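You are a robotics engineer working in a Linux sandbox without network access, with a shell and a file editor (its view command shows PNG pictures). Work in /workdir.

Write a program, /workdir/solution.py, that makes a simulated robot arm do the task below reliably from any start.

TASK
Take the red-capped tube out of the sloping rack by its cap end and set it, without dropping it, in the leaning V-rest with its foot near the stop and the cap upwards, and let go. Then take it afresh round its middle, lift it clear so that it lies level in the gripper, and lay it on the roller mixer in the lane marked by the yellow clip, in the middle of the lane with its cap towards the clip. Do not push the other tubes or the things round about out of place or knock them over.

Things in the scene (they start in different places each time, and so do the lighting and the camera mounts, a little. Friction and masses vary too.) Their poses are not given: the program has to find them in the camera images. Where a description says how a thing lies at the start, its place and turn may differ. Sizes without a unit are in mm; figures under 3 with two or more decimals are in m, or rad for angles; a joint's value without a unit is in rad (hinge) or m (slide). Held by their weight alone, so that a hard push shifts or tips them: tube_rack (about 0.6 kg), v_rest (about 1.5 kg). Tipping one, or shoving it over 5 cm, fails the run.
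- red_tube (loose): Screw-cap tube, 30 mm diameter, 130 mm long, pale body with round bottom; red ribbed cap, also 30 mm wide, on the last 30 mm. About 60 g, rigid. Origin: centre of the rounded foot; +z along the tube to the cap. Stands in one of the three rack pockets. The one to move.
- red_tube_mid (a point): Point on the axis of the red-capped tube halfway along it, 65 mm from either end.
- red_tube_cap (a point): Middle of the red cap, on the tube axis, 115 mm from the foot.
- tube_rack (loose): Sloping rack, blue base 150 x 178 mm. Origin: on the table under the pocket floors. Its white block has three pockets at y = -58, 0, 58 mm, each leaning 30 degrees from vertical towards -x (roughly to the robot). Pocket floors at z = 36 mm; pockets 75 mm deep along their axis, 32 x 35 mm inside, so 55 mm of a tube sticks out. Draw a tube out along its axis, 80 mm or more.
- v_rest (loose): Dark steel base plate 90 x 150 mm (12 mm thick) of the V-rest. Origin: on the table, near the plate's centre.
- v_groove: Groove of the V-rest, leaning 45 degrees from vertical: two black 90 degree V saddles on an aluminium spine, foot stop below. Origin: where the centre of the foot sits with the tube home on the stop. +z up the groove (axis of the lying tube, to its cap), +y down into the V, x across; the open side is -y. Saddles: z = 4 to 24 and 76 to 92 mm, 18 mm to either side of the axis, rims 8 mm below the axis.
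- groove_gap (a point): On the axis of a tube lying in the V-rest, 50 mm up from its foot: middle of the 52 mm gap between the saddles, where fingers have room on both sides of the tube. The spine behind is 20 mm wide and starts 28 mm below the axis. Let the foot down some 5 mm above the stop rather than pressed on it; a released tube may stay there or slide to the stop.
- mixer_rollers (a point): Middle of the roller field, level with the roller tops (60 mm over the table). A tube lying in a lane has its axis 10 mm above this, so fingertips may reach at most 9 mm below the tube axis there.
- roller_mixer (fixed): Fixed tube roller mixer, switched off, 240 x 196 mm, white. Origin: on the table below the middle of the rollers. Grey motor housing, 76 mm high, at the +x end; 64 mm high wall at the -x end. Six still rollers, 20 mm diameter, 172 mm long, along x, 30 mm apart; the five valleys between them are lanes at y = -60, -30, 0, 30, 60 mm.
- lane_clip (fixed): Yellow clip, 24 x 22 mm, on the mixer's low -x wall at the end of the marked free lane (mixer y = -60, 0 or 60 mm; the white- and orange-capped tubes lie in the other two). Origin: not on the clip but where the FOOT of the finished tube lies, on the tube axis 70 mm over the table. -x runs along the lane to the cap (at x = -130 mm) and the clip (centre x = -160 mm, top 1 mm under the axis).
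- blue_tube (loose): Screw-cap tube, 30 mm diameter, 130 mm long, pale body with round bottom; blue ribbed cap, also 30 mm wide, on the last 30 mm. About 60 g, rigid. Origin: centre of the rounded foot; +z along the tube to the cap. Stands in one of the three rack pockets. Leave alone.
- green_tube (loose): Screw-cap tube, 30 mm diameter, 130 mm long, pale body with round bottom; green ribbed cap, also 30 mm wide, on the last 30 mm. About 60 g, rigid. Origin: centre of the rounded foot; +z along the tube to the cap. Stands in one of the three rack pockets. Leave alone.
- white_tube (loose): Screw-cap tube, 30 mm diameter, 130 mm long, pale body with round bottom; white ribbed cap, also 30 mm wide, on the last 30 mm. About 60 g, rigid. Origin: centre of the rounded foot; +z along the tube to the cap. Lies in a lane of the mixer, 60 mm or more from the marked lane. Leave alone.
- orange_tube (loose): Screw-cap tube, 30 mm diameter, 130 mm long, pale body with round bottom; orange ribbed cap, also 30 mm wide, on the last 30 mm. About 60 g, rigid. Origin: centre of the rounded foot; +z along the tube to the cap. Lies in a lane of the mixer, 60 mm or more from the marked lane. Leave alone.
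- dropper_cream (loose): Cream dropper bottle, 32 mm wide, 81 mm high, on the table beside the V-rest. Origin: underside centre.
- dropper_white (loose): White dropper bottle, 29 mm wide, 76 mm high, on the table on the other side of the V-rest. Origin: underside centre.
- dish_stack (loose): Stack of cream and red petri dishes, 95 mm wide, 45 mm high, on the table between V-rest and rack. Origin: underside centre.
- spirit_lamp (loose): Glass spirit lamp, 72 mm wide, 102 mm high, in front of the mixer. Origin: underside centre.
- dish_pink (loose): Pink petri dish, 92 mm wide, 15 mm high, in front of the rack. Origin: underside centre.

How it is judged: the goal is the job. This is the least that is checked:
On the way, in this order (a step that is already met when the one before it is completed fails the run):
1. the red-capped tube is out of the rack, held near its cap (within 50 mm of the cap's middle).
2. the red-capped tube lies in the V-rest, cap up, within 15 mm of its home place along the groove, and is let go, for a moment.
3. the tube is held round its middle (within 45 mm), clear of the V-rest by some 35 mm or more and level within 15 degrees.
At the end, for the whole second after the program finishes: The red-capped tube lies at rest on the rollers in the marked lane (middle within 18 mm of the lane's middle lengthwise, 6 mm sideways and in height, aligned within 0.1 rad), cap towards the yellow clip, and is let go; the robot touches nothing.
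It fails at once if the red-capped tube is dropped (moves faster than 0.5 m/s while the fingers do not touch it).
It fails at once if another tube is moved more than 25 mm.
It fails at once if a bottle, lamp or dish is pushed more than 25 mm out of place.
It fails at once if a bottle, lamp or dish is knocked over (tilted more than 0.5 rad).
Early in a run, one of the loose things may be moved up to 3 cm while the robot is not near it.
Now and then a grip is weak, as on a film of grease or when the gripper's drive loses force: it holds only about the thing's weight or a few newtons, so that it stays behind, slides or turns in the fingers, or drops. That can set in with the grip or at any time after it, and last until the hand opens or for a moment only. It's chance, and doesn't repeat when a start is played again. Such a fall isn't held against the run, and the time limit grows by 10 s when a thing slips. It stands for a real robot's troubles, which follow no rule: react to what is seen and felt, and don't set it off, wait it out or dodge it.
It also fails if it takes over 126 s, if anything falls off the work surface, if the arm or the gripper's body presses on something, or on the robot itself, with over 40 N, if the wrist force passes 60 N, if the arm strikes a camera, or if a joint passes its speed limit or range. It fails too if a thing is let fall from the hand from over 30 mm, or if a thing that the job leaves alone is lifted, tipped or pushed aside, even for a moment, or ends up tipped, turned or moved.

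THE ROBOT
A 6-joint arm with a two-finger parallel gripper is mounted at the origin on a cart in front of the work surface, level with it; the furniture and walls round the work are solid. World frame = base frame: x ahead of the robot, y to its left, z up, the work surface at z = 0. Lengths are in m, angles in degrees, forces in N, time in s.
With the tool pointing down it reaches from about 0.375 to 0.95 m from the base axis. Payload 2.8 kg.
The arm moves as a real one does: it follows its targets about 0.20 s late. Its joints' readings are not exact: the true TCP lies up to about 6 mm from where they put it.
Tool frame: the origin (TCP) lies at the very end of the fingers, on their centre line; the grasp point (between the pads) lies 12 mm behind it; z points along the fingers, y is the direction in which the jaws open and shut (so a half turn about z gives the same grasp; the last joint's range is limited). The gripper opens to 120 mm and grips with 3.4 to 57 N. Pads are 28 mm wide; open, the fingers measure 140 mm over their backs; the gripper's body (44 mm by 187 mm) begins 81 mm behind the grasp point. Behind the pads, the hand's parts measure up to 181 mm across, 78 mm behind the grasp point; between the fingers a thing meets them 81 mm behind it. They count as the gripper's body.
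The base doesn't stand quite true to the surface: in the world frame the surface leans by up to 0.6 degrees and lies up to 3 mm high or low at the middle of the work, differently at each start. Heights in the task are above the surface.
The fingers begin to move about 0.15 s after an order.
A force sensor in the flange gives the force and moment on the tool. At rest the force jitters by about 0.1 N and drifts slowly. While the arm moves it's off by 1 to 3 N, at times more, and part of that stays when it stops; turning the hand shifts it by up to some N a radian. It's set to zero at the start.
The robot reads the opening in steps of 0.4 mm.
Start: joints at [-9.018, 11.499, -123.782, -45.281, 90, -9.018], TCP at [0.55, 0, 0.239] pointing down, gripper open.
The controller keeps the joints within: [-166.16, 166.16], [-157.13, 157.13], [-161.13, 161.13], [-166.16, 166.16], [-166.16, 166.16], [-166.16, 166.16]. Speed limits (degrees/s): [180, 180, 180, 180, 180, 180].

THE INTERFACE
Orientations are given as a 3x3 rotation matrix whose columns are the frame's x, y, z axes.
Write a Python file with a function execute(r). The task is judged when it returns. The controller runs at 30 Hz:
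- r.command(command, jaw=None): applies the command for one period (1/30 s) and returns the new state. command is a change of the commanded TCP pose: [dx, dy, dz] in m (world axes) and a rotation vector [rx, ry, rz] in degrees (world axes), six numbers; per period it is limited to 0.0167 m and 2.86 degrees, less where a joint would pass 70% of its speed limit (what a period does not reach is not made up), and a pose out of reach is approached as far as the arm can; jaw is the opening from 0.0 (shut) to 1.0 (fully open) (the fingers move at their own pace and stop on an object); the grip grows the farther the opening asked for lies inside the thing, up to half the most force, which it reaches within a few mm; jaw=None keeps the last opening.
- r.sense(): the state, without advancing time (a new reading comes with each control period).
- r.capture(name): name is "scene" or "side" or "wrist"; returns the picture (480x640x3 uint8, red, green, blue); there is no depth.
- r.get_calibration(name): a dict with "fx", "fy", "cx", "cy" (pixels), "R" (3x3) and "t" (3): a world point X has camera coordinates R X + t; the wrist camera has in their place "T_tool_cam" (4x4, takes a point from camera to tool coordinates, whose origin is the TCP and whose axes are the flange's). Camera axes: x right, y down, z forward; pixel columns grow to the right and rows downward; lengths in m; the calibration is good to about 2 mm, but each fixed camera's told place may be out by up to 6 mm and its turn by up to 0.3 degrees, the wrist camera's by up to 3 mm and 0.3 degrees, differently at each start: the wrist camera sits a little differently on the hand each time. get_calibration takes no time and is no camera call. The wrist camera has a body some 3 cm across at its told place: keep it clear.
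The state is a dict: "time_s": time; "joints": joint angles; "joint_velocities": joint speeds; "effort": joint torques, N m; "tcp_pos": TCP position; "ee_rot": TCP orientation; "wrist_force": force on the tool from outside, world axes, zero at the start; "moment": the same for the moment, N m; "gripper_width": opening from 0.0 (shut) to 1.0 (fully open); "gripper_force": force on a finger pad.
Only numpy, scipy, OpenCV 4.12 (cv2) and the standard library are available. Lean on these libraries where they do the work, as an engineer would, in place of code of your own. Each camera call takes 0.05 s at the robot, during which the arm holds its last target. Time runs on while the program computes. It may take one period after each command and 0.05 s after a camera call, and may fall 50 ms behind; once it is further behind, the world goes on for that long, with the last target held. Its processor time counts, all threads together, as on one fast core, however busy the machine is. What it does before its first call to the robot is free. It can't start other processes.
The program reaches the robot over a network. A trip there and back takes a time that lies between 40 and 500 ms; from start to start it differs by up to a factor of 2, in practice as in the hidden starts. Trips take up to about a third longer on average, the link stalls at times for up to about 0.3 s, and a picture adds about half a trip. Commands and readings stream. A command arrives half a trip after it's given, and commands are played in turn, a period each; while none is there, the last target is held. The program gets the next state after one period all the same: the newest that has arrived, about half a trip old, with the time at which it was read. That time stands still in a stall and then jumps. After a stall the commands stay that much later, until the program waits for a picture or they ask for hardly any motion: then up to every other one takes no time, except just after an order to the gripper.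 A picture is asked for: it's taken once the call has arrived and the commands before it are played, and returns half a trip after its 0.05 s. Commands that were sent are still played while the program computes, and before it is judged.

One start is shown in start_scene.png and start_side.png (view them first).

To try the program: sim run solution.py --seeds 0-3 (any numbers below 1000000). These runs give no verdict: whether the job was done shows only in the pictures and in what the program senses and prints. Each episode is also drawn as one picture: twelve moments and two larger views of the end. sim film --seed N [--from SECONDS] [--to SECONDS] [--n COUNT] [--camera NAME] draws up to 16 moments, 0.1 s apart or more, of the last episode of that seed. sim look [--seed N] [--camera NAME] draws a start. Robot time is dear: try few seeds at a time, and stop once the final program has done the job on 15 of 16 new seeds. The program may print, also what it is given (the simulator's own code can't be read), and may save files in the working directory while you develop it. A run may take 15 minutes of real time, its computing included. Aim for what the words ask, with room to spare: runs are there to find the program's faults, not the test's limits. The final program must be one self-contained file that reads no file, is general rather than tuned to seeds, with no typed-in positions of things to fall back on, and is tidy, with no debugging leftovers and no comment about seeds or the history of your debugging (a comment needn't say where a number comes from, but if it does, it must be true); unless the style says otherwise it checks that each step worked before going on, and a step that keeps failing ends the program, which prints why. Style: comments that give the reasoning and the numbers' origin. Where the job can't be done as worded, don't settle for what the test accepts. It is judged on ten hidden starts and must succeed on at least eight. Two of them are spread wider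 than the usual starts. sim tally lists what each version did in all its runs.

View /workdir/start_scene.png

View /workdir/start_side.png

```bash
cd /workdir; ls -la; sim --help; sim run --help; sim look --help; sim film --help; nproc; python3 -V
```

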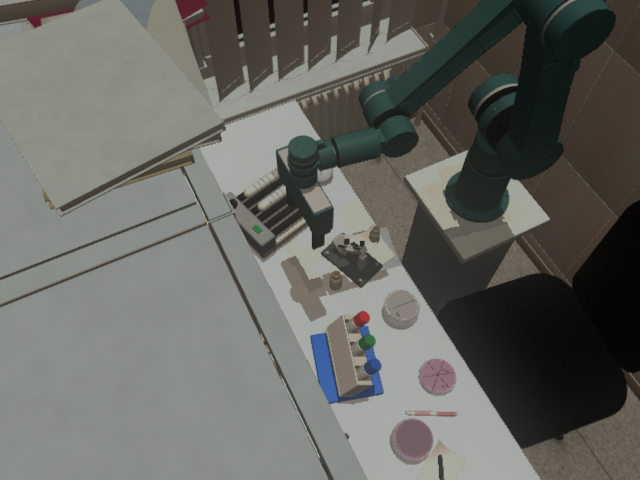

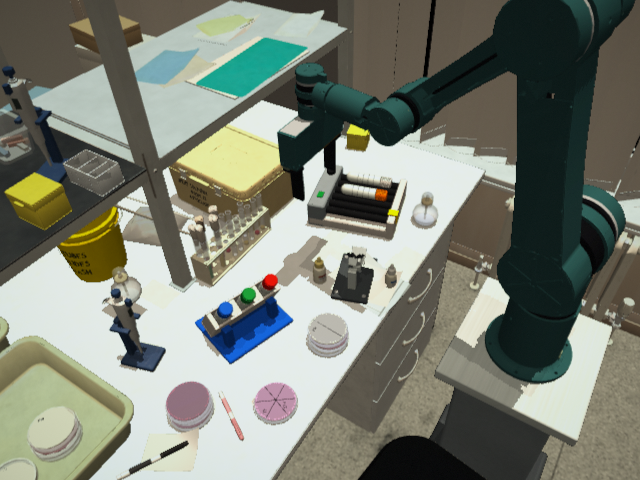

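```text
total 792
drwxr-xr-x  3 agent agent   4096 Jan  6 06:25 .
drwxr-xr-x 23 root  root    4096 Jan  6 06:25 ..
drwxr-xr-x  2 agent agent   4096 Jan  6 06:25 pics
-rw-r--r--  1 agent agent 374849 Jan  1  1970 start_scene.png
-rw-r--r--  1 agent agent 419853 Jan  1  1970 start_side.png
usage: sim [-h] {run,look,film,tally} ...

positional arguments:
  {run,look,film,tally}

options:
  -h, --help            show this help message and exit
usage: sim run [-h] [--seeds SEEDS] [--film] program

positional arguments:
  program

options:
  -h, --help     show this help message and exit
  --seeds SEEDS
  --film
usage: sim look [-h] [--seed SEED] [--camera CAMERA]

options:
  -h, --help       show this help message and exit
  --seed SEED
  --camera CAMERA
usage: sim film [-h] [--seed SEED] [--from START] [--to STOP] [--n N]
                [--camera CAMERA]

options:
  -h, --help       show this help message and exit
  --seed SEED
  --from START
  --to STOP
  --n N
  --camera CAMERA
4
Python 3.13.15
```

```bash
cd /workdir; for s in 0 1 2 3; do sim look --seed $s; done; sim look --seed 0 --camera wrist; ls pics; sim tally
```

```text
picture: /workdir/pics/look_1.png
picture: /workdir/pics/look_2.png
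picture: /workdir/pics/look_3.png
picture: /workdir/pics/look_4.png
picture: /workdir/pics/look_5.png
look_1.png
look_2.png
look_3.png
look_4.png
look_5.png
no runs yet
```

View /workdir/pics/look_1.png

View /workdir/pics/look_2.png

View /workdir/pics/look_3.png

View /workdir/pics/look_5.png

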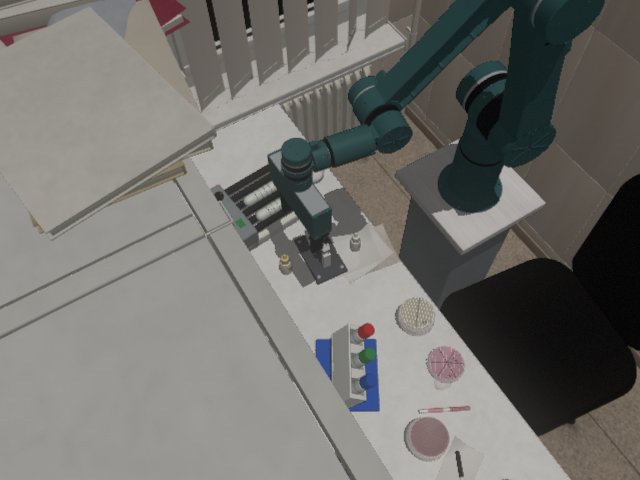

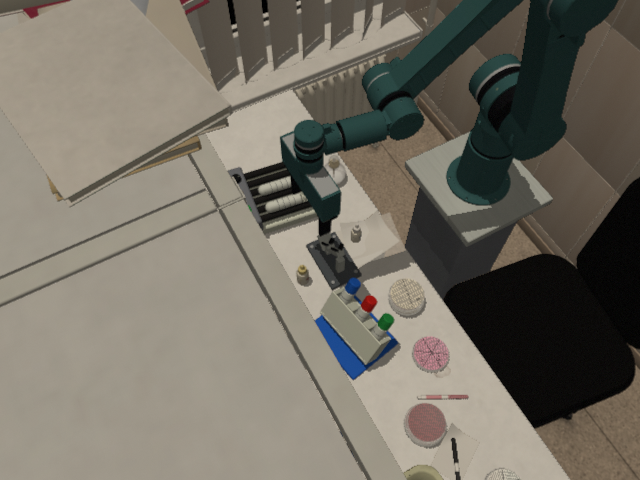

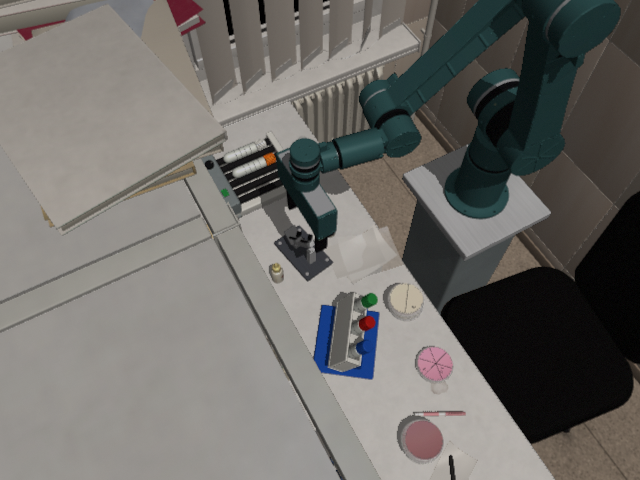

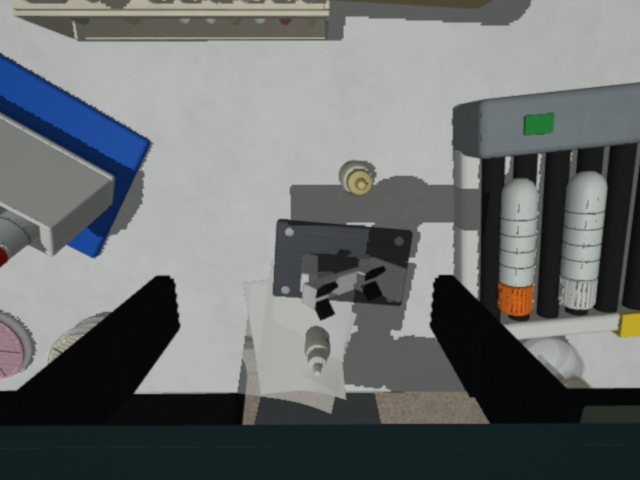

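```bash
cd /workdir; mkdir -p dev data; cat > dev/probe0.py <<'E'
import numpy as np, pickle, cv2, time
def execute(r):
    np.set_printoptions(precision=4, suppress=True)
    s=r.sense(); print(s)
    d={'s':s}
    for n in ('scene','side','wrist'):
        c=r.get_calibration(n); print(n,c); d[n+'_cal']=c
        d[n]=r.capture(n); print(r.sense()['time_s'])
    pickle.dump(d,open('/workdir/data/p0_%d.pkl'%(int(abs(d['scene_cal']['t'][0])*1e6)),'wb'))
    for i in range(40):
        s=r.command([0,0,0.003 if i<15 else 0,0,0,0]); print(round(s['time_s'],3),s['tcp_pos'],s['joints'],s['wrist_force'])
E
sim run dev/probe0.py --seeds 0; ls data pics; for s in 1 2 3 4 5 6; do sim look --seed $s --camera side; done
```

```text
seed 0: ran (3.69 s)
  peaks (forces smoothed over 0.04 s; joint_speed as a share of its limit): {'wrist_N': 0.75, 'joint_speed': 0.09}
  printed:
    {'time_s': 0.0, 'joints': array([  -9.0163,   11.5026, -123.7939,  -45.0141,   90.0015,   -9.0209]), 'joint_velocities': array([ 0.0742, -0.0913, -0.1289, -0.1406, -0.2156, -0.0081]), 'effort': array([ -0.2402, -40.7072,  23.7927,  -3.8681,  -0.0036,   0.0019]), 'tcp_pos': array([0.5488, 0.0002, 0.2375]), 'ee_rot': array([[ 1.    ,  0.0001, -0.0049],
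           [ 0.0001, -1.    ,  0.0008],
           [-0.0049, -0.0008, -1.    ]]), 'wrist_force': array([0., 0., 0.]), 'moment': array([-0.    , -0.0007,  0.0004]), 'gripper_force': 0.0, 'gripper_width': 0.9997834776815455}
    scene {'fx': 580.4608553067791, 'fy': 580.4608553067791, 'cx': 321.2482843744218, 'cy': 242.20280408698648, 'R': array([[-0.8525,  0.5228, -0.0048],
           [ 0.4538,  0.7354, -0.5033],
           [-0.2596, -0.4312, -0.8641]]), 't': array([ 0.4173, -0.1605,  1.6854])}
    0.225
    side {'fx': 541.8793045098367, 'fy': 541.8793045098367, 'cx': 327.34110776524693, 'cy': 230.0455823610661, 'R': array([[-0.8443, -0.5356, -0.0139],
           [-0.3549,  0.5786, -0.7343],
           [ 0.4014, -0.6151, -0.6786]]), 't': array([0.4162, 0.2606, 1.1932])}
    0.5417
    wrist {'fx': 369.81556989462115, 'fy': 369.81556989462115, 'cx': 321.0952236585485, 'cy': 236.15449538305748, 'T_tool_cam': array([[-0.0009, -0.962 , -0.2731,  0.0772],
           [ 1.    , -0.0008, -0.0003,  0.0077],
           [ 0.    , -0.2731,  0.962 , -0.1632],
           [ 0.    ,  0.    ,  0.    ,  1.    ]])}
    0.875
    0.908 [0.5489 0.0002 0.2376] [  -9.0155   11.4995 -123.7813  -45.015    90.0024   -9.0172] [ 0.0326 -0.4882  0.0252]
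    0.942 [0.5489 0.0002 0.2376] [  -9.0159   11.4983 -123.7796  -45.0161   90.0004   -9.0175] [-0.2109 -0.8052  0.0371]
    0.975 [0.5489 0.0002 0.2376] [  -9.016    11.4991 -123.7816  -45.0139   90.0013   -9.0177] [ 0.0698 -0.2979 -0.158 ]
    1.008 [0.5489 0.0002 0.2376] [  -9.0168   11.4984 -123.784   -45.0136   90.0007   -9.0183] [ 0.0136 -0.414  -0.2447]
    1.042 [0.5489 0.0002 0.2376] [  -9.016    11.4991 -123.7833  -45.0142   90.001    -9.0186] [-0.1712 -0.473   0.2033]
    1.067 [0.5489 0.0002 0.2376] [  -9.0156   11.498  -123.7834  -45.0141   90.001    -9.0171] [-0.0624 -0.3239  0.0209]
    1.108 [0.5489 0.0002 0.2376] [  -9.0148   11.4986 -123.783   -45.0134   89.9995   -9.0188] [ 0.0797 -0.4178 -0.1426]
    1.142 [0.5489 0.0002 0.2376] [  -9.0172   11.4958 -123.783   -45.0098   90.0036   -9.0184] [ 0.1865 -0.3396 -0.3704]
    1.175 [0.5489 0.0002 0.2379] [  -9.021    11.4539 -123.7805  -44.9838   89.9989   -9.0179] [-0.226  -0.6563 -1.2701]
    1.208 [0.5492 0.0001 0.2392] [  -9.0207   11.3351 -123.7121  -44.8788   90.0016   -9.0193] [ 0.2483  0.3823 -1.4609]
    1.242 [0.5496 0.0001 0.2413] [  -9.0182   11.1393 -123.5777  -44.6272   90.0007   -9.018 ] [-0.8138  0.43   -0.8422]
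    1.275 [0.55   0.     0.2437] [  -9.0164   10.8993 -123.4205  -44.2973   90.002    -9.0178] [-0.4675 -0.0401  0.077 ]
    1.308 [0.5502 0.     0.2461] [  -9.0176   10.6416 -123.2536  -43.9124   90.0019   -9.0195] [-1.1763  0.6856 -0.665 ]
    1.342 [ 0.5502 -0.      0.2486] [  -9.017    10.3667 -123.0835  -43.4797   89.9971   -9.0173] [-0.3268 -0.0855 -1.2569]
    1.375 [0.5502 0.     0.2512] [  -9.0164   10.0771 -122.9047  -43.0138   89.9999   -9.0178] [-0.3865  0.6332 -1.8242]
    1.408 [ 0.5502 -0.      0.254 ] [  -9.0163    9.7743 -122.7139  -42.5306   89.9994   -9.0185] [-0.0458  1.2503 -1.0426]
    1.442 [ 0.5502 -0.      0.2568] [  -9.0178    9.4678 -122.5153  -42.0305   90.0002   -9.0183] [ 0.1185 -0.3476 -0.6776]
    1.475 [0.5503 0.     0.2596] [  -9.0157    9.161  -122.3042  -41.5181   90.0005   -9.0185] [-0.6558  0.2599 -0.9096]
    1.508 [0.5503 0.     0.2625] [  -9.016     8.8509 -122.0908  -40.9974   90.0015   -9.018 ] [ 0.3588  0.5406 -0.9526]
    1.533 [0.5503 0.     0.2647] [  -9.015     8.6191 -121.9241  -40.6033   90.0013   -9.0165] [-1.298   0.4336 -0.7347]
    1.575 [0.5502 0.     0.2684] [  -9.0146    8.2405 -121.6431  -39.9382   90.0012   -9.0192] [-0.5266  0.5069 -0.4814]
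    1.608 [0.5502 0.     0.2713] [  -9.0164    7.9395 -121.4143  -39.4028   90.0005   -9.0188] [ 0.0647  0.7448 -0.7613]
    1.642 [0.5502 0.     0.2742] [  -9.0142    7.644  -121.1874  -38.8914   90.0006   -9.0183] [0.7469 0.0034 0.2195]
    1.675 [ 0.5505 -0.      0.2771] [  -9.0134    7.3791 -120.9758  -38.4718   90.0024   -9.0185] [-0.8942  0.2169 -0.2544]
    1.708 [ 0.5508 -0.      0.2795] [  -9.0121    7.1672 -120.7967  -38.1498   90.0027   -9.0168] [-0.0906  0.1473  0.0916]
    1.733 [ 0.5509 -0.0001  0.2808] [  -9.015     7.0481 -120.6959  -37.9513   90.0004   -9.0166] [ 0.3423  0.4731 -0.3438]
    1.767 [ 0.5507 -0.0001  0.2818] [  -9.0145    6.9372 -120.6112  -37.7301   89.9984   -9.0181] [ 0.1135  0.6279 -1.0872]
    1.808 [ 0.5504 -0.      0.2824] [  -9.0157    6.8537 -120.5529  -37.5146   90.0003   -9.0182] [ 0.154   0.2053 -0.7062]
    1.842 [0.5501 0.     0.2824] [  -9.0151    6.8193 -120.5327  -37.3918   90.0014   -9.0191] [-0.1803  0.1577 -0.7119]
    1.875 [0.5499 0.0001 0.2825] [  -9.0153    6.796  -120.5148  -37.3078   90.0012   -9.0196] [-0.103   0.3636 -0.8676]
    1.908 [0.5498 0.0001 0.2826] [  -9.0156    6.7818 -120.4996  -37.2498   90.0015   -9.0191] [ 0.2519  0.0806 -1.0398]
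    1.933 [0.5497 0.0001 0.2826] [  -9.0162    6.7744 -120.4878  -37.2221   90.0004   -9.0198] [ 0.4773  0.4146 -0.8109]
    1.975 [0.5498 0.0001 0.2828] [  -9.0179    6.7645 -120.4687  -37.187    90.001    -9.02  ] [ 0.4331  0.3188 -0.8974]
    2.008 [0.5498 0.0001 0.2829] [  -9.0158    6.7568 -120.455   -37.169    90.0015   -9.0182] [ 0.3739  0.5977 -0.9143]
    2.042 [0.5498 0.     0.283 ] [  -9.0188    6.7517 -120.4457  -37.1562   90.0017   -9.0184] [ 0.2378  0.6027 -1.231 ]
    2.067 [0.5498 0.0001 0.283 ] [  -9.016     6.7481 -120.4433  -37.1493   89.9999   -9.019 ] [ 0.3427  0.3689 -1.4128]
    2.108 [0.5498 0.0001 0.2831] [  -9.0151    6.7438 -120.4355  -37.1384   90.0017   -9.0173] [-0.0423  0.6364 -1.3619]
    2.142 [0.5499 0.0001 0.2832] [  -9.0166    6.739  -120.4326  -37.1348   89.9994   -9.0186] [ 0.2778  0.817  -1.3805]
    2.167 [0.5499 0.0001 0.2832] [  -9.0138    6.7373 -120.428   -37.1343   90.0011   -9.0185] [-0.0068  0.7129 -1.5317]
    2.208 [0.5499 0.0001 0.2832] [  -9.0157    6.7344 -120.4277  -37.1301   90.       -9.0186] [-0.4786  0.9147 -1.2971]
seed 0 drawn, picture: /workdir/pics/film_1_0.png
1 run
data:
p0_417260.pkl

pics:
film_1_0.png
look_1.png
look_2.png
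look_3.png
look_4.png
look_5.png
picture: /workdir/pics/look_6.png
picture: /workdir/pics/look_7.png
picture: /workdir/pics/look_8.png
picture: /workdir/pics/look_9.png
picture: /workdir/pics/look_10.png
picture: /workdir/pics/look_11.png
```

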